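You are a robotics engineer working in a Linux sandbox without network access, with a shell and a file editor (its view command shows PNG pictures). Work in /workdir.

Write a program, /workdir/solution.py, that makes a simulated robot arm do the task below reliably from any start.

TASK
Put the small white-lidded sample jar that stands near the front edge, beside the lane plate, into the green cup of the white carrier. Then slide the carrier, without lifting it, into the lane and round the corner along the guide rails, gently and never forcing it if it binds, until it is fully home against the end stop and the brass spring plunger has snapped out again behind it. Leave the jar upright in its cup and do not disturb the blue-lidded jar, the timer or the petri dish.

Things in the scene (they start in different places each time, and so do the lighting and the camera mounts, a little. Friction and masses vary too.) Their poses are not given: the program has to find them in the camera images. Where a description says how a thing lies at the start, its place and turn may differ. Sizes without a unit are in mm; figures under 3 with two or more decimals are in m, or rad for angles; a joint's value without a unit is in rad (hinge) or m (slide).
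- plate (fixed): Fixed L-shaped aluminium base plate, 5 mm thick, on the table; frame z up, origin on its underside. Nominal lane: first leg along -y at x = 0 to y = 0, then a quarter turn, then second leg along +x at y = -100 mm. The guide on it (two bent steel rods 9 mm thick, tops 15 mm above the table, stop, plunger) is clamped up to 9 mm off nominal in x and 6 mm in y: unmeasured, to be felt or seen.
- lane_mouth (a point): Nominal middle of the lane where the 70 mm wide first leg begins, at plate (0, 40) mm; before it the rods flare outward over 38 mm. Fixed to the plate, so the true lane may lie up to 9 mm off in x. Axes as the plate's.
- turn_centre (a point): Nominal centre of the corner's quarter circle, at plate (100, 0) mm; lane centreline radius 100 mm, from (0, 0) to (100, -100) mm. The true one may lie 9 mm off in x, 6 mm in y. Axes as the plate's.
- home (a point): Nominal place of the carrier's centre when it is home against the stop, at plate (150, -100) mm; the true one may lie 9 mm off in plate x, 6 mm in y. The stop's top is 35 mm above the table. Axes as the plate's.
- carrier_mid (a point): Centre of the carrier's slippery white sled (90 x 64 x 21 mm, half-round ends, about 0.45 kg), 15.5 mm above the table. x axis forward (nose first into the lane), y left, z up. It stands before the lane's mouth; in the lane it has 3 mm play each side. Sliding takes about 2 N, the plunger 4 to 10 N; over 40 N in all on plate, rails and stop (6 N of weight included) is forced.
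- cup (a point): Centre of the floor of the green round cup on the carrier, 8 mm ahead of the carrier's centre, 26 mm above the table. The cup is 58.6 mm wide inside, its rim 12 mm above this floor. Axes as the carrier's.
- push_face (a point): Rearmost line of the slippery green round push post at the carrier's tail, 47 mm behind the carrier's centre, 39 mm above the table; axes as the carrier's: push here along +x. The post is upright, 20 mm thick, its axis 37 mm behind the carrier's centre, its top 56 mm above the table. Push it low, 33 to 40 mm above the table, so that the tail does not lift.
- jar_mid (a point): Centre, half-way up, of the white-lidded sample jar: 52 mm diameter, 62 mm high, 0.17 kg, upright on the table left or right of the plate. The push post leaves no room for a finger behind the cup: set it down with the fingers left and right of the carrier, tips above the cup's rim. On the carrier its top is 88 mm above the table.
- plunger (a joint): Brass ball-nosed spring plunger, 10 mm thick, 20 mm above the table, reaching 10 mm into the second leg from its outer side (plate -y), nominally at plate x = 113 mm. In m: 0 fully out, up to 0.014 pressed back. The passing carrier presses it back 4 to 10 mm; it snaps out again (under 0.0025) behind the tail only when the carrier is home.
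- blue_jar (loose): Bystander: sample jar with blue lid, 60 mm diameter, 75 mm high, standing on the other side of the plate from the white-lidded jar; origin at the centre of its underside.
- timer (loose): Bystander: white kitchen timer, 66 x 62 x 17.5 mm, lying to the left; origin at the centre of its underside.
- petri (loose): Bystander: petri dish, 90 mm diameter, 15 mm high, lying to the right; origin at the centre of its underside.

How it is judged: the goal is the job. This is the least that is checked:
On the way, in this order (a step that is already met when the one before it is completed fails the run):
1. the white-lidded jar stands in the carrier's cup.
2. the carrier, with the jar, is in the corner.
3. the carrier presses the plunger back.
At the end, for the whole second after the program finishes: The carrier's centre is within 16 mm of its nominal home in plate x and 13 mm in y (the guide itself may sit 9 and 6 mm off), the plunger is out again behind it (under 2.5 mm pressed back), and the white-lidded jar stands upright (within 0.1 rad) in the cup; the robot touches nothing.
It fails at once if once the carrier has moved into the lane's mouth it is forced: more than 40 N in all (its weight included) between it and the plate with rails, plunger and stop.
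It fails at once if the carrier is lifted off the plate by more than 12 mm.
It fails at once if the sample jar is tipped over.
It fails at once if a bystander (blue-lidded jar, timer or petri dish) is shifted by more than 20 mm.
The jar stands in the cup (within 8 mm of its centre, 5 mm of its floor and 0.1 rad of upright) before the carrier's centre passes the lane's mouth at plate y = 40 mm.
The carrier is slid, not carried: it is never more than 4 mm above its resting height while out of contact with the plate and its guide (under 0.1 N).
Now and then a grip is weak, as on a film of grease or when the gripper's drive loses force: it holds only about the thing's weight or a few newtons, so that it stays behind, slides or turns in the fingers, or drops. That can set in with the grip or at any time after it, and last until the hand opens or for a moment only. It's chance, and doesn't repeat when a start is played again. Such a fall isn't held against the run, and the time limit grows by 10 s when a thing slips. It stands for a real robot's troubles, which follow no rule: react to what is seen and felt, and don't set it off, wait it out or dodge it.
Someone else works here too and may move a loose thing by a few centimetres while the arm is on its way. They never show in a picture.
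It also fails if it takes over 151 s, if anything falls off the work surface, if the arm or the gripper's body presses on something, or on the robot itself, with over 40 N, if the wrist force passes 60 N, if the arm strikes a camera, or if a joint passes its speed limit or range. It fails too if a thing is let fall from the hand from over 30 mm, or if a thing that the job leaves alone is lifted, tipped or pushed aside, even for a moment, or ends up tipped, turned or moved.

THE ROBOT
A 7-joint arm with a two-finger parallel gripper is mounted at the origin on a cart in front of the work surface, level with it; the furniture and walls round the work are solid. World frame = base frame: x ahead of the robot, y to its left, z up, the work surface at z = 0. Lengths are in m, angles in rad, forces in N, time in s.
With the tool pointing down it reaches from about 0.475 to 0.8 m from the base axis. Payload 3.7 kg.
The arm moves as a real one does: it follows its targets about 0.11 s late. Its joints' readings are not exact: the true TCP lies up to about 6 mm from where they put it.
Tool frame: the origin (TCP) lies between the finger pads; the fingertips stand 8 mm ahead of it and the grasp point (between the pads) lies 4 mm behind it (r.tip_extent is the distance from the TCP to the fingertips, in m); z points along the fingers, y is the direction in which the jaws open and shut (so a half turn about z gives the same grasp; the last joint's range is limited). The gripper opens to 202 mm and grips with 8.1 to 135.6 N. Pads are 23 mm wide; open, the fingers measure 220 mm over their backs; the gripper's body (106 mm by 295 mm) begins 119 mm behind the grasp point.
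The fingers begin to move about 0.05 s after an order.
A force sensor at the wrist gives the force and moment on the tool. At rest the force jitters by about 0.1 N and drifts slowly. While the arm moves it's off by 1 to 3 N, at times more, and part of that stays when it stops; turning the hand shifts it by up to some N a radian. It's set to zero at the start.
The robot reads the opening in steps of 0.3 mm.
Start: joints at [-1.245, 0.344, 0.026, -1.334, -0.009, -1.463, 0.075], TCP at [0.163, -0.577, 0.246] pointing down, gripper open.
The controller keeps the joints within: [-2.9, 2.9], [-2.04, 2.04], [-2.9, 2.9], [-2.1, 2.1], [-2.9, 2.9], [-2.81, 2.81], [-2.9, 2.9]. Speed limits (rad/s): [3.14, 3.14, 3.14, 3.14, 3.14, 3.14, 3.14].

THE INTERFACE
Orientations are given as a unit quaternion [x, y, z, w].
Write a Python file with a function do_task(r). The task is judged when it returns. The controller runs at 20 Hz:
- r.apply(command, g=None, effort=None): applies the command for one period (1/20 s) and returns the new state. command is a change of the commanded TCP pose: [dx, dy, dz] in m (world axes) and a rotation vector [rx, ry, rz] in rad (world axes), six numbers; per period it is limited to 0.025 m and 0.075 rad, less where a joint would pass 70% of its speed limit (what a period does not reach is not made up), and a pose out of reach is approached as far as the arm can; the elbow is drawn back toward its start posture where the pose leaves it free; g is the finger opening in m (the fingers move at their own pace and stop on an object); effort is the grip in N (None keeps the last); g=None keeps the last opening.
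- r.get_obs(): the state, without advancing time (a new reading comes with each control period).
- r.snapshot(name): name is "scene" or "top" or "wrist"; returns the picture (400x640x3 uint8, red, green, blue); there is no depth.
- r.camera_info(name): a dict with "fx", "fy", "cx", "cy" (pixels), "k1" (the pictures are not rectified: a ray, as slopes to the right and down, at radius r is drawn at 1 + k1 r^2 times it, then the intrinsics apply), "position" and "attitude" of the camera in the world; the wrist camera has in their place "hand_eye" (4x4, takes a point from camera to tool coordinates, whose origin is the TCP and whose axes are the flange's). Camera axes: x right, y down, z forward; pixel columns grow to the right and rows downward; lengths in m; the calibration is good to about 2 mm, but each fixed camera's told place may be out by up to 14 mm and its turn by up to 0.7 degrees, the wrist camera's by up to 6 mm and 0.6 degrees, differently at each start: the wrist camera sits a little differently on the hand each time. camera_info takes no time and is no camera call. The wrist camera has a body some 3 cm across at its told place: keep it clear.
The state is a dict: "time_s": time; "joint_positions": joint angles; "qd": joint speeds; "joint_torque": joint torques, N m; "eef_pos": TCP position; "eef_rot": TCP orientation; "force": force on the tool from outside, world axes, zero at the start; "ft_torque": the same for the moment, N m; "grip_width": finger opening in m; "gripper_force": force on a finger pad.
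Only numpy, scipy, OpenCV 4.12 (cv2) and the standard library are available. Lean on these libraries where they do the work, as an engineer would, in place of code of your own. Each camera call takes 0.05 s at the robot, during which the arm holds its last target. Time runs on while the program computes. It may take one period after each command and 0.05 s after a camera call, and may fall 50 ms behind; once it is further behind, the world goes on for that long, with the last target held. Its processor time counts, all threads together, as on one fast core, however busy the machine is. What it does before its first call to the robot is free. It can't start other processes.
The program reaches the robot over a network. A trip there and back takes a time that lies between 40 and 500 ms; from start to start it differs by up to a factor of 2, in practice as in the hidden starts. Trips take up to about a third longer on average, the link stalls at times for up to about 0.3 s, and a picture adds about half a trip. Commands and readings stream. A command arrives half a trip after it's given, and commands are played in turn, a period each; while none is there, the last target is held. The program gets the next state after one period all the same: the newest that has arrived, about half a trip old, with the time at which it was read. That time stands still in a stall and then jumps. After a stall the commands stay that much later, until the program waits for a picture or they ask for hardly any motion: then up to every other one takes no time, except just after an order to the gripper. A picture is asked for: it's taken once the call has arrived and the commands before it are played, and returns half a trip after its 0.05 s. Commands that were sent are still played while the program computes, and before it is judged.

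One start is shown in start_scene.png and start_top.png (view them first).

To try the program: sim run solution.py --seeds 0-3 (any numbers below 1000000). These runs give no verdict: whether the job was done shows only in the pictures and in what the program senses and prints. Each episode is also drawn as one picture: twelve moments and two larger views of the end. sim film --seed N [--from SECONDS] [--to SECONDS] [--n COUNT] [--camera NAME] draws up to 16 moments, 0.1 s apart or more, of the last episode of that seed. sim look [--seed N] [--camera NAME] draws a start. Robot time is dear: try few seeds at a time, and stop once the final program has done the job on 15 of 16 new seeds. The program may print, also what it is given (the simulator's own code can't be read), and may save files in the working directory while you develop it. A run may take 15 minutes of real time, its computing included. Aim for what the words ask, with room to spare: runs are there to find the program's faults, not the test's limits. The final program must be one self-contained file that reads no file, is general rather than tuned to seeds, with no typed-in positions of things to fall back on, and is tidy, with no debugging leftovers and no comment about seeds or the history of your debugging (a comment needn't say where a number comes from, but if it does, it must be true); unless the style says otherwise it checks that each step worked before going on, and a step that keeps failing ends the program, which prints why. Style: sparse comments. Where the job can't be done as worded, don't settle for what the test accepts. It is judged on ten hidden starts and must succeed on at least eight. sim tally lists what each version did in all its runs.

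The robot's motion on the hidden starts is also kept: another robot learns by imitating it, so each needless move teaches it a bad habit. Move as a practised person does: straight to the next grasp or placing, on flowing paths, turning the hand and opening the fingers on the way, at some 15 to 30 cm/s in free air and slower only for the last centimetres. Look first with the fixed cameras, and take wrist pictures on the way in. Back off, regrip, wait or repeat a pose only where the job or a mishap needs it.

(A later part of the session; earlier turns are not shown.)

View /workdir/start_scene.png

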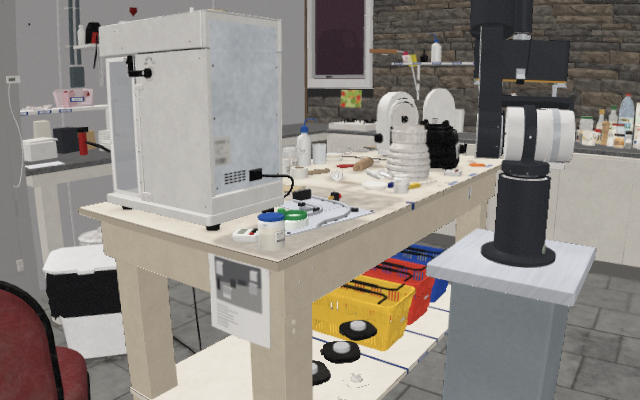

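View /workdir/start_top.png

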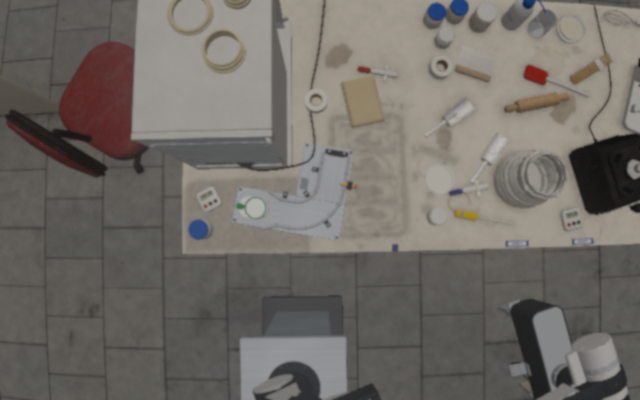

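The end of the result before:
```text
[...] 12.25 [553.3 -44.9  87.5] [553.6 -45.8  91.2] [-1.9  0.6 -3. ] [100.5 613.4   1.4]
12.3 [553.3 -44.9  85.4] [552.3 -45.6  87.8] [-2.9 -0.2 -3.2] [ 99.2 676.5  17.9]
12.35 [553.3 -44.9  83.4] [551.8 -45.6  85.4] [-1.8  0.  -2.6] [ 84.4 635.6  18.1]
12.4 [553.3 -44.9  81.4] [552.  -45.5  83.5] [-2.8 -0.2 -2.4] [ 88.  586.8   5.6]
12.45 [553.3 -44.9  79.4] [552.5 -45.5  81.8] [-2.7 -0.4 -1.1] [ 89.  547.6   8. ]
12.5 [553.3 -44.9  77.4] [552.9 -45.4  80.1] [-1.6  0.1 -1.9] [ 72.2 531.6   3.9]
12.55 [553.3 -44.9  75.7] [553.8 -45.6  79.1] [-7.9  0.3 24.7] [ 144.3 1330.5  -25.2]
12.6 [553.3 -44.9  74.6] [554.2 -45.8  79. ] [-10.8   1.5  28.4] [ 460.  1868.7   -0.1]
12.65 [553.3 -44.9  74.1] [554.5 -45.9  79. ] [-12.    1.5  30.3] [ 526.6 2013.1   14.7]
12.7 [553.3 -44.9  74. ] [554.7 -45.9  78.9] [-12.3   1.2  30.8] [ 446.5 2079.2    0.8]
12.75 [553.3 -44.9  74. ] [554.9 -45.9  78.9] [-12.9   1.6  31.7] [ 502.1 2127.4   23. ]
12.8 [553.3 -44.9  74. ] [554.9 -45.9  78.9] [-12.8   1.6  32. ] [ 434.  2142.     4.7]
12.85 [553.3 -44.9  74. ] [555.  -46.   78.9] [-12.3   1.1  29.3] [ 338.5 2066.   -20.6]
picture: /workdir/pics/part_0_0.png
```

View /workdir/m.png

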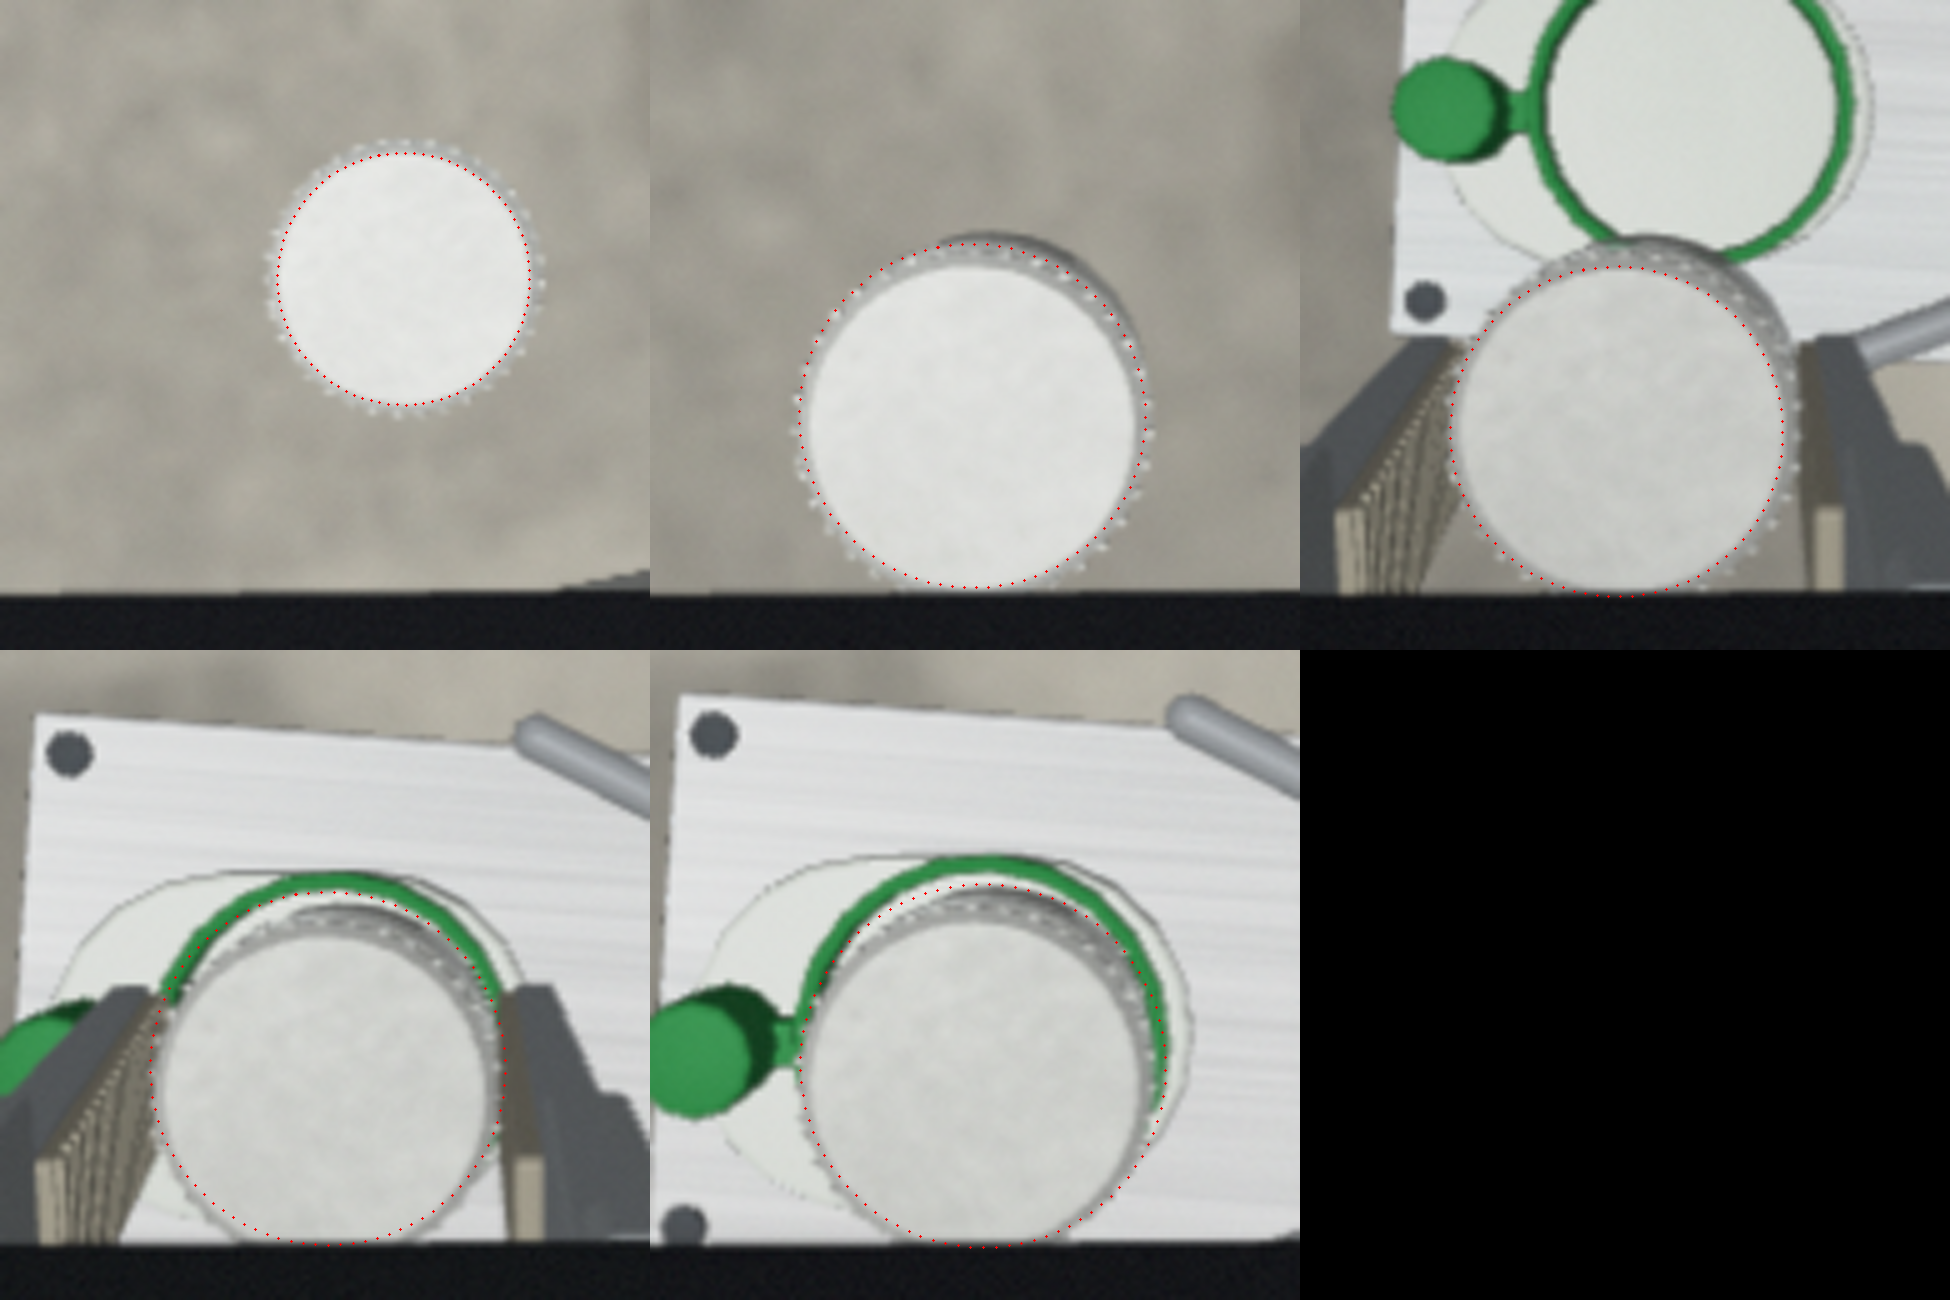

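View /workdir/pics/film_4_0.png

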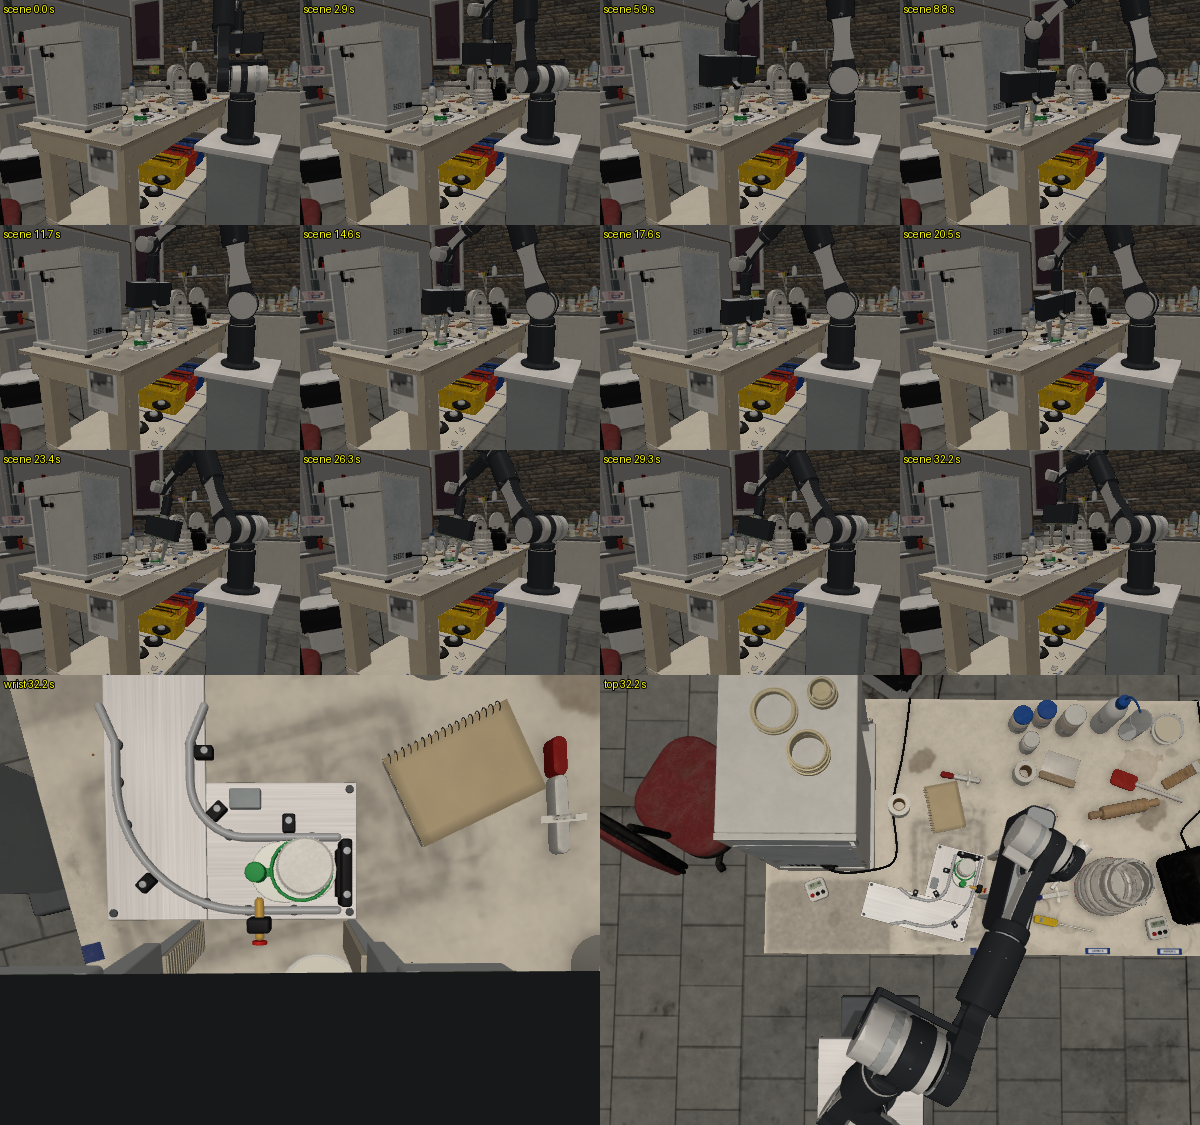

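```bash
cd /workdir; sed -i 's/0.062, 0.0248/0.062, 0.0231/' vis.py; cat > t6.py <<'E'
from lv import *
V,L=views(504070); out=[]
for (v,o),z in zip(V,(0,0,.066,.027,.026,.026,.026)):
    p=o['eef_pos']; j=fit_jar(v,np.r_[p[:2],z],.07); sc=lid_scores(v,j,.06,.06,.001)[0].max()
    u=direction(np.linspace(0,6.28,90)); x,s=fit_outline(lambda x:(v,j+.062*UP+LID_RADIUS*u+x,-np.cross(UP,u)),np.full(3,.03),(2,1.5,1),True)
    print('tcp',p*1e3,'jar',j*1e3,(j+x)*1e3,s,sc, Rotation.from_quat(o['eef_rot']).as_euler('ZYX')*1e3)
    c=spot_carrier(v,np.array([.55,-.15,0]),.15,.2)
    if c: c=fit_carrier(v,c)
    if c: print('   cup',c.to_world([.008,0,0])*1e3,c.yaw)
    g,v2=fit_guide(v,Frame(np.array([.530,-.1518,0]),-.245),p)
    if g: print('   guide',g.origin*1e3,g.yaw, c and g.to_local(c.origin)*1e3)
for t in (8.8,11.2,15,16.4,29,29.5,17.7):
    o=min((l[3] for l in L),key=lambda o:abs(o['time_s']-t)); print(t,o['force'],o['ft_torque']*1e3)
E
python3 t6.py; python3 t4.py | head -40 | awk '{printf "%s/%s ", $(NF-3),$(NF-2)}'
```

```text
tcp [467.1 195.6 115.9] jar [482.6 182.7   0. ] [482.5 182.8  -1.4] 1.0 0.97221595 [-192.2 -162.1 3140.8]
   cup [554.7 -42.9   0. ] -1.731941242483338
   guide [ 532.  -153.    -2.1] -0.24445334982799918 [ -5.3 120.3   2.1]
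tcp [481.7 183.5  47. ] jar [482.8 183.5   0. ] [482.8 183.5  -0.5] 0.9777777777777777 0.945881 [-191.8 -162.2 3141.5]
   cup [555.  -42.1   0. ] -1.7562471328036955
   guide [ 532.2 -151.9   -1.3] -0.24520625755379474 [ -5.  120.    1.3]
tcp [505.2 -27.  112.9] jar [506. -27.  66.] [505.9 -26.9  65.3] 0.9333333333333333 0.9184989 [ -191.4  -161.8 -3141.5]
   cup [552.8 -43.    0. ] -1.7430867629586804
   guide [ 530.  -151.8   -0.5] -0.24540391672733822 [ -4.9 119.    0.5]
tcp [556.  -46.1  75.7] jar [554.3 -45.7  27. ] [553.9 -45.7  23.9] 0.9 0.7301228 [ -171.6  -168.5 -3140.7]
   cup [552.9 -43.3   0. ] -1.737476402757508
   guide [ 530.2 -151.6    1.4] -0.24355745551173708 [ -4.7 118.6  -1.4]
tcp [553.3 -45.3  70.6] jar [553.8 -45.8  26. ] [553.6 -45.7  24.1] 0.9888888888888889 0.75189924 [ -171.8  -161.6 -3141.5]
   cup [553.  -43.2   0. ] -1.7528090149165108
   guide [ 530.4 -151.     1.6] -0.2475084503540354 [ -5.  118.1  -1.6]
tcp [ 654.6 -287.8   51.6] jar [ 662.1 -283.3   26. ] [ 662.6 -282.7   30.2] 0.7666666666666667 0.84342605 [1347.9 -160.7 3003. ]
   cup [ 659.4 -284.1    0. ] -0.2033931129853746
   guide [ 529.7 -151.1   -0.2] -0.24614355661199164 [150.2 -97.7   0.2]
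tcp [ 624.9 -330.2  135.4] jar [ 660.5 -283.8   26. ] [ 660.7 -283.7   23.3] 0.9222222222222223 0.82526785 [1325.9 -162.1 3141.1]
   cup [ 658.3 -284.3    0. ] -0.1787109843845635
   guide [ 528.1 -151.5    0.1] -0.24365057521144143 [150.4 -98.   -0.1]
8.8 [-1.7 -0.8  0.2] [ 12.  424.1  -2.5]
11.2 [-1.8 -0.3 -2. ] [109.  563.4   9.7]
15 [-11.2   0.3  31.1] [  76.2 1706.5  -78. ]
16.4 [-1.9 -0.7 -0.3] [ 67.3 492.2  17. ]
29 [-8.4 -1.4  3.2] [ 254.  2545.   370.2]
29.5 [-1.5 -2.4 -1.9] [-507.9  470.4   -3.4]
17.7 [-1.9 -2.1 -0.4] [-379.   510.6  -31.5]
0.96/0.41 0.96/0.34 0.95/0.39 0.94/0.40 0.95/0.42 0.94/0.43 0.96/0.38 0.93/0.43 0.95/0.37 0.87/0.34 0.94/0.38 0.95/0.39 0.94/0.39 0.96/0.37 0.97/0.36 0.94/0.34 0.94/0.42 0.96/0.38 0.95/0.43 0.96/0.39 0.88/0.35 0.95/0.34 0.95/0.38 0.86/0.39 0.81/0.34 0.95/0.43 0.94/0.35 0.88/0.33 0.96/0.41 0.92/0.34 0.95/0.37 0.92/0.34 0.81/0.36 0.96/0.35 0.90/0.37 0.96/0.33 0.94/0.36 0.86/0.34 0.96/0.34 0.83/0.39
```

```bash
cd /workdir; python3 - <<'E'
s=open('vis.py').read()
s=s.replace("JAR_RADIUS, JAR_HEIGHT, LID_RADIUS = 0.026, 0.062, 0.0231","JAR_WIDTH, JAR_HEIGHT, LID_RADIUS = 0.052, 0.062, 0.023")
s=s.replace("""    gx, gy = gx / np.sqrt(energy + 0.1), gy / np.sqrt(energy + 0.1)
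""","""    scale = (greenness(plan) < 0.1) / np.sqrt(energy + 0.1)
    gx, gy = gx * scale, gy * scale
""")
a=s.index("def spot_jar")
s=s[:a]+'''def spot_jar(view, carrier):
    """Rough place of the jar's foot, in the strip of table to either side of the carrier."""
    score, grid = lid_scores(view, carrier.origin, 0.19, 0.62, 0.002)
    score[np.linalg.norm(grid - carrier.origin, axis=2) < 0.04] = 0
    return grid[peak(score)] if score.max() > 0.52 else None


def fit_jar(view, near, within):
    """The jar's foot, from the rim of its lid."""
    score, grid = lid_scores(view, near, within + 0.03, within + 0.03, 0.0015)
    score[np.linalg.norm(grid - near, axis=2) > within] = 0
    if score.max() < 0.4:
        return None
    rough = grid[peak(score)]
    out = direction(np.linspace(0, 2 * np.pi, 90, endpoint=False))
    rim = rough + JAR_HEIGHT * UP + LID_RADIUS * out
    shift, share = fit_outline(lambda x: (view, rim + x, np.cross(out, UP)), np.full(3, 0.01),
                               (3, 1.5, 1), polarised=True)
    return rough + shift if share > 0.5 else None


def plunger_depth(view, guide):
    """How far the plunger's brass tip is pressed back."""
    depths = np.arange(-0.005, 0.015, 0.0002)
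    points = guide.to_world(PLUNGER_TIP - depths[:, None] * [0, 1, 0])
    points = points + np.linspace(-0.002, 0.002, 5)[:, None, None] * direction(guide.yaw)
    colour = view.sample(view.project(points))
    brass = (colour[..., 2] < 0.7 * colour[..., 0]).any(0)
    return depths[brass.argmax()] if brass.any() else np.inf
'''
s=s.replace("bright_outside","polarised").replace("""    Returns x and the share of the points in view that lie on an edge.""","""    If polarised, only edges that are brighter to the right of the tangent count.
    Returns x and the share of the points in view that lie on an edge.""")
s=s.replace("return frame(x) if share > 0.4","return frame(x) if share > 0.3")
open('vis.py','w').write(s)
s=open('mot.py').read()
s=s.replace("""        for s in pace(run, limit):
""","""        bend = np.linalg.norm(np.gradient(unit(spline(u, 1) + 1e-9), run, axis=0), axis=1)
        for s in pace(run, np.minimum(limit, np.sqrt(ACCELERATION / np.clip(bend, 1, 500)))):
""")
s=s.replace("""        pos, rot = self.measured()
        return view._replace(rot=rot.as_matrix() @ view.rot, pos=pos + rot.apply(view.pos))""","""        self.pos, self.rot = self.measured()
        return view._replace(rot=self.rot.as_matrix() @ view.rot, pos=self.pos + self.rot.apply(view.pos))""")
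s=s.replace("""    def look(self):
        self.hold(0.1)""","""    def look(self):
        \"\"\"Wrist view in the world. The arm must be free of contact: its pose is read afresh.\"\"\"
        self.hold(0.15)""")
open('mot.py','w').write(s)
E
cat > job.py <<'E'


# ---------------------------------------------------------------- the job

TRIES = 4
OPEN, PUSH_OPENING = 0.112, 0.104
JAR_EFFORT, PINCH_EFFORT, PUSH_EFFORT = 20.0, 12.0, 9.0
GRASP_HEIGHT, HOVER_HEIGHT = 0.046, 0.112
PINCH_TIP_HEIGHT, PUSH_TIP_HEIGHT, PUSH_LEAN = 0.018, 0.0365, 0.14
PINCH_END = -0.030
SLIDE_SPEED, PLUNGER_SPEED, CREEP_SPEED = 0.05, 0.03, 0.0035
BIND_FORCE = 15.0
WRIST_LENGTH, WRIST_MIN_REACH, MAX_LEAN = 0.45, 0.41, 0.16


def flat(point):
    return point * [1, 1, 0]


def ease(s, start, end):
    u = np.clip((s - start) / (end - start), 0, 1)
    return u * u * (3 - 2 * u)


class Job:
    def __init__(self, robot):
        self.arm = Arm(robot)
        self.tip = robot.tip_extent
        self.guide = None
        view = self.arm.look_top()
        self.carrier = spot_carrier(view, flat(view.pos), 0.3, 0.5)
        if self.carrier is None:
            raise Failure("the top camera does not show the carrier")
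        self.jar = spot_jar(view, self.carrier)
        if self.jar is None:
            raise Failure("the top camera does not show the white-lidded jar")
        self.free_spot = None
        self.aside = np.array([self.jar[0], self.arm.pos[1] + 0.15, 0.19])
        # Leaning toward the robot, as far as its reach allows, keeps the wrist camera off the cabinet.
        nearest = min(np.linalg.norm(self.cup) - 0.055, np.linalg.norm(self.jar) - 0.025)
        self.lean = np.clip((nearest - WRIST_MIN_REACH) / WRIST_LENGTH, 0, MAX_LEAN)

    @property
    def cup(self):
        return self.carrier.to_world([CUP_AHEAD, 0, CUP_FLOOR])

    @property
    def along_carrier(self):
        return hand_rotation(self.carrier.yaw, self.lean)

    def viewpoint(self, place, height=HOVER_HEIGHT):
        """TCP position from which the wrist camera sees `place` past the fingers."""
        return flat(place) - 0.03 * direction(self.carrier.yaw + np.pi / 2) + height * UP

    def above_hand(self, height=HOVER_HEIGHT):
        return flat(self.arm.pos) + height * UP

    def holds_jar(self):
        return abs(self.arm.state["grip_width"] - JAR_WIDTH) < 0.005

    def in_cup(self, jar):
        return jar is not None and np.linalg.norm(flat(jar - self.cup)) < 0.006 \
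            and abs(jar[2] - self.cup[2]) < 0.009

    def measure_lane(self):
        """Measure the guide and the carrier in a wrist picture, and return that view."""
        for attempt in range(3):
            if attempt:
                height = HOVER_HEIGHT + 0.02 * attempt
                self.arm.move([self.above_hand(height), self.viewpoint(self.arm.pos, height)])
            view = self.arm.look()
            rough = spot_carrier(view, self.carrier.origin, 0.11, 0.11)
            if rough is None:
                continue
            guide, view = fit_guide(view, self.guide or spot_guide(view, rough), self.arm.pos)
            carrier = guide and fit_carrier(view, Frame(flat(rough.origin) + guide.origin * UP, rough.yaw))
            if carrier:
                self.guide, self.carrier = guide, carrier
                return view
        raise Failure("the wrist camera does not show the carrier and the rails")

    def approach_jar(self):
        rough = self.jar
        self.arm.move([self.aside, self.viewpoint(rough)], self.along_carrier, OPEN)
        self.find_jar()
        self.free_spot = self.jar
        # The top camera's error is much the same at the jar and at the carrier.
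        if np.linalg.norm(flat(self.jar - rough)) < 0.025:
            self.carrier = Frame(self.carrier.origin + flat(self.jar - rough), self.carrier.yaw)

    def find_jar(self):
        """Measure the jar from just above it, going after it if it is not where it was."""
        arm = self.arm
        for _ in range(TRIES):
            view = arm.look()
            jar = fit_jar(view, flat(self.jar), 0.08)
            if jar is None:
                jar = fit_jar(view, flat(view.pos) + CUP_FLOOR / 2 * UP, 0.25)
            if jar is None:
                arm.move([self.above_hand(self.aside[2]), self.aside * [0.7, 1.3, 1]])
                jar = spot_jar(arm.look_top(), self.carrier)
            if jar is None:
                break
            self.jar = jar if jar[2] > 0.008 else flat(jar)
            if np.linalg.norm(flat(jar - arm.pos)) < 0.09:
                return
            arm.move([self.viewpoint(jar, HOVER_HEIGHT + self.jar[2])])
        raise Failure("no upright white-lidded jar is to be seen")

    def grasp_jar(self):
        arm = self.arm
        grasp = self.jar + GRASP_HEIGHT * UP
        arm.move([grasp + 0.055 * UP, grasp + 0.015 * UP, grasp], self.along_carrier, land=0.08)
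        arm.close(JAR_EFFORT)
        if self.holds_jar() and arm.state["gripper_force"] < JAR_EFFORT / 2:
            print("the grip is weak: gripping again")
            arm.hold(0.3, JAR_WIDTH + 0.02)
            arm.close(JAR_EFFORT)
        return self.holds_jar()

    def carry_to(self, goal):
        lifted = self.above_hand(goal[2])
        onward = lifted + 0.25 * (goal - lifted)
        return self.arm.move([lifted, onward, goal], stop=lambda: not self.holds_jar())

    def lower_onto(self, place, hang):
        """Lower the jar, whose foot is at `hang` from the TCP. False if it is held up on the way."""
        arm = self.arm
        goal = place - hang
        unloaded = arm.state["force"][2]

        def touches():
            return arm.state["force"][2] - unloaded > 6

        def height():
            return arm.state["eef_pos"][2] - goal[2]

        over = flat(goal) + arm.pos * UP
        arm.move([over, (over + goal) / 2, goal], self.along_carrier, speed=0.12, land=0.025, stop=touches)
        arm.hold(1.2, until=lambda: touches() or height() < 0.003)
        return height() < 0.004

    def set_in_cup(self):
        """Bring the held jar down in the cup or, if it will not go in, back on the table."""
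        arm = self.arm
        for _ in range(2):
            view = self.measure_lane()
            if not self.holds_jar():
                return
            hang = -GRASP_HEIGHT * UP
            foot = fit_jar(view, arm.pos + hang, 0.02)
            if foot is not None:
                across = unit(flat(arm.rot.apply([1, 0, 0])))
                slip = foot - arm.pos - hang
                hang = hang + (slip @ across) * across + (abs(slip[2]) > 0.004) * slip * UP
            if self.lower_onto(flat(self.cup) + CUP_FLOOR * UP, hang):
                return
            print("the jar caught on the cup")
            arm.move([self.above_hand(), self.viewpoint(self.cup)])
        if self.carry_to(flat(self.free_spot) + HOVER_HEIGHT * UP):
            self.lower_onto(self.free_spot, hang)

    def load_jar(self):
        arm = self.arm
        self.approach_jar()
        for _ in range(TRIES):
            if self.grasp_jar() and self.carry_to(self.viewpoint(self.cup)):
                self.set_in_cup()
            self.jar = flat(arm.measured()[0])
            arm.hold(0.25, OPEN)
            if np.linalg.norm(flat(arm.pos - self.cup)) < 0.05:
                if self.in_cup(fit_jar(self.measure_lane(), self.cup, 0.02)):
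                    return
            print("the jar is not in the cup: looking for it")
            arm.move([self.above_hand(0.125), self.viewpoint(self.jar, 0.125)])
            self.find_jar()
        raise Failure("the jar could not be set in the cup")

    def progress(self):
        """The carrier's station along the lane."""
        stations = np.arange(-0.2, HOME + 0.02, 0.0002)
        apart = self.guide.to_world(lane(stations)[0]) - self.carrier.origin
        return stations[np.linalg.norm(apart, axis=1).argmin()]

    def carrier_on_way(self, s, start):
        """Where the carrier should be at station s, having merged onto the centreline from `start`."""
        (point, first), (heading, first_heading) = lane(np.array([s, start]))
        left = 1 - ease(s, start, max(start + 0.03, -MOUTH - 0.02))
        origin = self.guide.to_world(point) + left * (self.carrier.origin - self.guide.to_world(first))
        yaw = heading + left * wrap(self.carrier.yaw - self.guide.yaw - first_heading)
        return Frame(origin, self.guide.yaw + yaw)

    def slide_pose(self, s, start):
        """Hand pose with the rear fingertip on the push post.

        Until the rails guide the carrier, the other finger holds its nose so that it cannot slew.
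        Then the hand opens and leans back, which lifts that finger above the end stop."""
        pushing = ease(s, PINCH_END, 0)
        carrier = self.carrier_on_way(s, start)
        height = PINCH_TIP_HEIGHT + pushing * (PUSH_TIP_HEIGHT - PINCH_TIP_HEIGHT)
        opening = NOSE + TAIL + pushing * (PUSH_OPENING - NOSE - TAIL)
        rot = hand_rotation(carrier.yaw, self.lean, pushing * PUSH_LEAN)
        return carrier.to_world([-TAIL, 0, height]) + rot.apply([0, opening / 2, -self.tip]), rot

    def slide(self, haste):
        """Slide the carrier until the end stop is felt. Returns what went wrong, or None."""
        arm = self.arm
        start = self.progress()
        pos, rot = self.slide_pose(start, start)
        over = flat(pos) + arm.pos * UP
        resting = np.array(arm.state["force"])
        arm.move([over, (over + pos) / 2, pos], rot, OPEN, land=0.06)
        if start < PINCH_END and abs(arm.close(PINCH_EFFORT) - NOSE - TAIL) > 0.004:
            return "the fingers missed the carrier"

        stations = np.linspace(start, HOME + 0.012, 400)
        limit = np.interp(stations - HOME, [-0.1, -0.08, -0.008, -0.003],
                          [haste * SLIDE_SPEED, haste * PLUNGER_SPEED, haste * PLUNGER_SPEED, CREEP_SPEED])
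        stations = pace(stations, limit)
        trail, drag, trouble = [], [], "the end stop was not felt"
        for s in stations:
            grip = (0.0, PINCH_EFFORT) if s < PINCH_END else (PUSH_OPENING, PUSH_EFFORT)
            arm.step(*self.slide_pose(s, start), *grip)
            trail.append(arm.pos)
            # Readings come late, so they are judged at the station where they were taken.
            reached = stations[np.linalg.norm(trail - arm.measured()[0], axis=1).argmin()]
            push = 2 * arm.state["gripper_force"]  # the reading is half the load on a single pad
            if np.linalg.norm(arm.state["force"] - resting) > BIND_FORCE:
                trouble = "the carrier binds"
                break
            if arm.state["grip_width"] < NOSE + TAIL - 0.005:
                trouble = "the carrier slipped from the fingers"
                break
            if 0.01 < reached < HOME - 0.09:
                drag.append(push)
            if reached > HOME - 0.004 and push > np.median(drag or [3]) + 2:
                trouble = None
                break
        self.carrier = self.carrier_on_way(reached, start)
        return trouble

    def withdraw(self):
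        arm = self.arm
        pos, rot = arm.measured()
        if np.linalg.norm(arm.pos - pos) > 0.008:
            arm.move([pos], rot, OPEN)
        back = pos - 0.003 * direction(self.carrier.yaw)
        arm.move([back, flat(back) + 0.125 * UP, self.viewpoint(self.carrier.origin, 0.125)], opening=OPEN)

    def send_home(self):
        for attempt in range(TRIES):
            trouble = self.slide(haste=0.5 if attempt else 1.0)
            self.withdraw()
            view = self.measure_lane()
            if not self.in_cup(fit_jar(view, self.cup, 0.02)):
                raise Failure("the jar no longer stands in the cup")
            short, depth = HOME - self.progress(), plunger_depth(view, self.guide)
            report = f"{1e3 * short:.1f} mm from home, plunger {1e3 * depth:.1f} mm back"
            if short < 0.0025 and depth < 0.0025:
                return report
            print(f"{trouble or 'the carrier stopped early'}: {report}")
        raise Failure("the carrier does not go home without forcing")


def do_task(r):
    try:
        job = Job(r)
        job.load_jar()
        print("done: jar in the cup, carrier", job.send_home())
    except Failure as reason:
        print("stopped:", reason)
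E
sed -i 's/BSpline, CubicHermiteSpline/BSpline/' vis.py
cat >> rec.py <<'E'
        T=np.array([l[3]['time_s'] for l in R.L]); F=np.array([np.linalg.norm(l[3]['force']) for l in R.L]); W=np.array([l[3]['grip_width'] for l in R.L]); G=np.array([l[3]['gripper_force'] for l in R.L])
        mx=lambda a,m: round(float(a[m].max()),1) if m.any() else None
        print('Fjar',mx(F,W<.06),'Fpinch',mx(F,abs(W-.092)<.003),'Fpush',mx(F,abs(W-.104)<.003),'pad',mx(G,abs(W-.104)<.003),'q4 %.2f'%min(l[3]['joint_positions'][3] for l in R.L),'shares',_S)
_S=[]; _fo=fit_outline
def fit_outline(*a,**k):
    x,s=_fo(*a,**k); _S.append(int(s*100)); return x,s
_ic=Job.in_cup
def _in(s,j):
    print('  jar-cup',None if j is None else ((j-s.cup)*1e3).round(1),'table z %.1f lean %.2f'%(s.guide.origin[2]*1e3,s.lean),s.cup.round(3)); return _ic(s,j)
Job.in_cup=_in
E
cat > mk.sh <<'E'
cat vis.py mot.py job.py > solution.py; cat solution.py rec.py > dev.py
E
sh mk.sh; sim run dev.py --seeds 27;  sim run dev.py --seeds 14
```

```text
seed 27: ran (65.31 s, 0.25 s of it while the program computed)
  peaks (forces smoothed over 0.04 s; joint_speed as a share of its limit): {'wrist_N': 35.65, 'joint_speed': 0.25}; upsets: ['sample_jar was moved 32 mm at 2.0 s']
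  printed:
    the jar is not in the cup: looking for it
    the jar caught on the cup
    the jar caught on the cup
    the jar is not in the cup: looking for it
    the jar caught on the cup
    the jar caught on the cup
    the jar is not in the cup: looking for it
    the jar caught on the cup
    the jar caught on the cup
    the jar is not in the cup: looking for it
    stopped: the jar could not be set in the cup
    log 488260
    Fjar 36.0 Fpinch 1.3 Fpush 2.7 pad 0.0 q4 -2.02 shares [100, 63, 95, 77, 68, 61, 78, 74, 54, 94, 78, 69, 63, 80, 75, 55, 96, 81, 74, 57, 79, 73, 75, 84]
seed 27 drawn, picture: /workdir/pics/film_5_27.png
1 run
seed 14: ran (59.71 s, 0.39 s of it while the program computed)
  peaks (forces smoothed over 0.04 s; joint_speed as a share of its limit): {'wrist_N': 30.48, 'joint_speed': 0.16}
  printed:
    the jar is not in the cup: looking for it
    the jar caught on the cup
    the jar caught on the cup
    the jar is not in the cup: looking for it
    the jar caught on the cup
    the jar caught on the cup
    the jar is not in the cup: looking for it
    the jar caught on the cup
    the jar caught on the cup
    the jar is not in the cup: looking for it
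    stopped: the jar could not be set in the cup
    log 473287
    Fjar 30.8 Fpinch 1.7 Fpush 1.0 pad 0.0 q4 -1.93 shares [98, 97, 95, 78, 77, 78, 79, 85, 78, 98, 78, 78, 74, 79, 86, 71, 98, 78, 77, 72, 79, 86, 73, 97]
seed 14 drawn, picture: /workdir/pics/film_6_14.png
1 run
```

```bash
cd /workdir; python3 show.py 473287 4 19 3
```

View /workdir/m.png

```text
4.03  [472.1  47.4 134.1] [2.6 0.9 1.5] 111.9 0.0 q4 -1.91
4.17  [472.1  88.7 128.1] [-2.1 -1.3 -1.7] 111.9 0.0 q4 -1.91
4.33  [471.8 130.  122.7] [ 1.   0.5 -1.5] 111.9 0.0 q4 -1.90
4.47  [471.  167.4 118.2] [1.  2.7 0.1] 111.9 0.0 q4 -1.89
4.62  [470.  193.5 115.1] [-1.   1.6  0.1] 111.9 0.0 q4 -1.87
5.49  [471.  206.3 112.8] [ 0.3  0.2 -0.1] 111.9 0.0 q4 -1.85
5.64  [471.  206.4 112.8] [ 0.5  0.1 -0.3] 111.9 0.0 q4 -1.85
5.79  [471.  206.4 112.9] [ 0.3 -0.1 -0. ] 111.9 0.0 q4 -1.85
5.94  [471.3 206.4 112.6] [-1.1  0.4  0.1] 111.9 0.0 q4 -1.85
6.09  [477.1 204.  110.3] [-1.6  1.3  0.8] 111.9 0.0 q4 -1.83
6.24  [492.5 198.4 102.3] [1.5 1.2 0.2] 111.9 0.0 q4 -1.81
6.39  [505.3 192.5  87.7] [ 1.8 -0.9 -0.1] 111.9 0.0 q4 -1.80
6.54  [506.2 191.6  69.6] [ 1.   0.4 -0.5] 111.9 0.0 q4 -1.82
6.69  [504.9 191.2  54.8] [ 0.3  0.8 -0.1] 111.9 0.0 q4 -1.83
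6.84  [505.2 191.2  47.1] [-0.1  0.2 -1.9] 111.9 0.0 q4 -1.84
6.99  [504.8 191.2  45.7] [-0.5 -0.1 -0.2] 108.5 0.0 q4 -1.84
7.14  [505.4 191.5  46.1] [ 0.2  0.1 -0. ] 80.9 0.0 q4 -1.83
7.29  [505.6 191.6  46.2] [ 0.5  1.7 -1.8] 51.1 19.9 q4 -1.83
7.44  [505.6 191.6  46.1] [-0.4 -0.4  0.9] 50.8 20.0 q4 -1.83
7.59  [505.6 191.5  46. ] [-0.3 -0.6  0.3] 51.4 6.1 q4 -1.83
7.74  [505.7 191.5  46. ] [-0.3 -0.8  0.3] 51.4 6.1 q4 -1.82
7.89  [505.7 191.6  46. ] [-0.2 -0.8  0.1] 51.4 6.1 q4 -1.82
8.04  [505.5 191.8  47.1] [ 0.8  0.3 -1.9] 51.4 6.1 q4 -1.82
8.19  [504.5 191.3  57.2] [ 1.3  1.6 -2.1] 50.2 2.8 q4 -1.81
8.34  [504.7 189.4  80.8] [1.5 1.2 0.1] 20.7 0.0 q4 -1.78
8.49  [503.2 182.7 103.9] [1.1 1.3 2.2] 0.9 0.0 q4 -1.76
8.64  [499.2 169.1 112.6] [0.9 1.1 0.1] 0.6 0.0 q4 -1.77
8.79  [490.1 148.  111.7] [-0.8 -3.7  0.8] 3.7 0.0 q4 -1.80
8.94  [488.8 143.8 111.2] [-0.3  0.1 -0.6] 31.6 0.0 q4 -1.80
9.09  [489.9 144.9 112.2] [ 0.   0.6 -0.6] 62.9 0.0 q4 -1.80
9.24  [490.  146.4 115. ] [ 0.4 -1.3 -1.1] 94.1 0.0 q4 -1.79
9.39  [486.2 157.4 121.6] [-0.2 -2.2 -1.1] 111.1 0.0 q4 -1.78
10.21  [474.9 188.8 125.3] [-0.2  0.3 -0.4] 111.9 0.0 q4 -1.78
10.36  [474.7 189.  125.1] [ 0.   0.2 -0.1] 111.9 0.0 q4 -1.78
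10.51  [474.7 189.1 125. ] [-0.1  0.2  0.1] 111.9 0.0 q4 -1.78
10.66  [474.6 189.2 125. ] [-0.   0.1 -0.1] 111.9 0.0 q4 -1.78
10.81  [475.3 189.  123.9] [-0.7  0.   0.8] 111.9 0.0 q4 -1.78
10.96  [483.5 190.  117. ] [-0.6  0.4  1.3] 111.9 0.0 q4 -1.77
11.11  [499.3 191.1 100.7] [2.5 0.2 1.9] 111.9 0.0 q4 -1.75
11.26  [507.4 191.3  80. ] [ 1.7  0.7 -0.1] 111.9 0.0 q4 -1.76
11.41  [506.  190.   61.4] [-0.4  0.7 -0.1] 111.9 0.0 q4 -1.78
11.56  [505.9 190.   49.9] [ 0.  -0.  -0.8] 111.9 0.0 q4 -1.79
11.71  [506.1 190.4  45.8] [ 0.3  0.2 -0.4] 111.9 0.0 q4 -1.80
11.86  [506.  190.4  45.6] [ 0.2  0.3 -0.1] 100.7 0.0 q4 -1.80
12.01  [506.  190.5  45.6] [0.2 0.  0.1] 70.6 0.0 q4 -1.80
12.16  [506.2 190.6  45.7] [-0.5  0.3  0.6] 51.1 20.0 q4 -1.79
12.31  [506.3 190.6  45.7] [-0.9 -0.   1.7] 51.1 20.0 q4 -1.79
12.46  [506.3 190.7  45.7] [-1.1 -0.2  2.4] 51.1 20.0 q4 -1.79
12.61  [506.4 190.7  45.7] [-1.7 -0.4  2.9] 51.1 20.0 q4 -1.79
12.76  [506.5 190.7  45.7] [ 0.3  0.3 -1.7] 51.1 20.0 q4 -1.79
12.91  [505.9 190.6  48.2] [ 0.   1.2 -3.6] 51.1 20.0 q4 -1.79
13.06  [505.3 189.8  63.3] [-1.1  0.8 -4.9] 51.1 20.0 q4 -1.77
13.21  [505. 187.  89.] [ 0.7  2.2 -0.2] 51.1 20.0 q4 -1.75
13.36  [502.8 177.8 108. ] [ 0.   0.3 -1.2] 51.1 20.0 q4 -1.74
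13.51  [497.  161.7 112.3] [-0.8  0.5 -0.2] 51.1 20.0 q4 -1.76
13.66  [486.9 135.3 111.4] [ 0.8  2.1 -2.1] 51.1 20.0 q4 -1.79
13.81  [474.3  98.7 111.1] [ 1.5  0.2 -2.9] 51.1 20.0 q4 -1.84
13.96  [460.6  59.4 111. ] [ 1.4 -0.4 -2. ] 51.1 20.0 q4 -1.88
14.11  [449.2  27.  110.9] [ 0.2 -0.7 -2.5] 51.1 20.0 q4 -1.90
14.99  [441.8   0.4 111.6] [ 0.4  0.3 -1.8] 51.1 20.0 q4 -1.92
15.14  [441.8   0.4 111.7] [ 0.5  0.3 -2. ] 51.1 20.0 q4 -1.92
15.29  [441.7   0.4 111.6] [ 0.3  0.3 -2.1] 51.1 20.0 q4 -1.92
15.44  [441.7   0.4 111.6] [ 0.3  0.4 -2. ] 51.1 20.0 q4 -1.92
15.59  [444.9   0.2 111.4] [-1.4 -0.4 -0.8] 51.1 20.0 q4 -1.92
15.74  [458.1   1.2 109.8] [-0.7  1.5 -0.9] 51.1 20.0 q4 -1.89
15.89  [467.9   2.3 101.6] [ 1.5  0.7 -0.8] 51.1 20.0 q4 -1.88
16.04  [466.7   2.2  87.5] [-1.4  0.  -2.2] 51.1 20.0 q4 -1.90
16.19  [465.4   2.1  79.5] [ 0.3  0.3 -2.6] 51.1 20.0 q4 -1.91
16.34  [466.5   2.2  76.2] [ 0.2  0.2 -1.7] 51.1 20.0 q4 -1.92
16.49  [466.7   2.2  72.6] [-0.2  0.  -1.8] 51.1 20.0 q4 -1.92
16.64  [467.    2.2  70.9] [-6.5  2.7 28.5] 51.1 20.0 q4 -1.92
16.79  [467.7   2.3  69.7] [-6.4  2.1 29. ] 51.1 20.0 q4 -1.92
16.94  [467.8   2.3  69.6] [-6.7  1.8 29.9] 51.1 20.0 q4 -1.92
17.09  [467.8   2.3  69.6] [-6.3  1.4 27.8] 51.1 20.0 q4 -1.92
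17.24  [467.1   2.5  70.3] [ 1.   0.6 -3.9] 51.1 20.0 q4 -1.92
17.39  [463.5   2.4  83.3] [ 1.3  1.  -3. ] 51.1 20.0 q4 -1.91
17.54  [457.8   2.1 103.5] [ 0.1  0.2 -1.2] 51.1 20.0 q4 -1.90
18.37  [437.9   1.  111.9] [-0.  -0.2 -2.1] 51.1 20.0 q4 -1.93
18.52  [438.2   1.  112. ] [ 0.2  0.1 -1.9] 51.1 20.0 q4 -1.93
18.67  [438.3   1.  112. ] [ 0.3  0.1 -1.8] 51.1 20.0 q4 -1.93
18.82  [438.4   1.1 112. ] [-0.2  0.3 -2. ] 51.1 20.0 q4 -1.93
18.97  [442.5   0.9 112.2] [-2.2 -0.8 -1.9] 51.1 20.0 q4 -1.92
```

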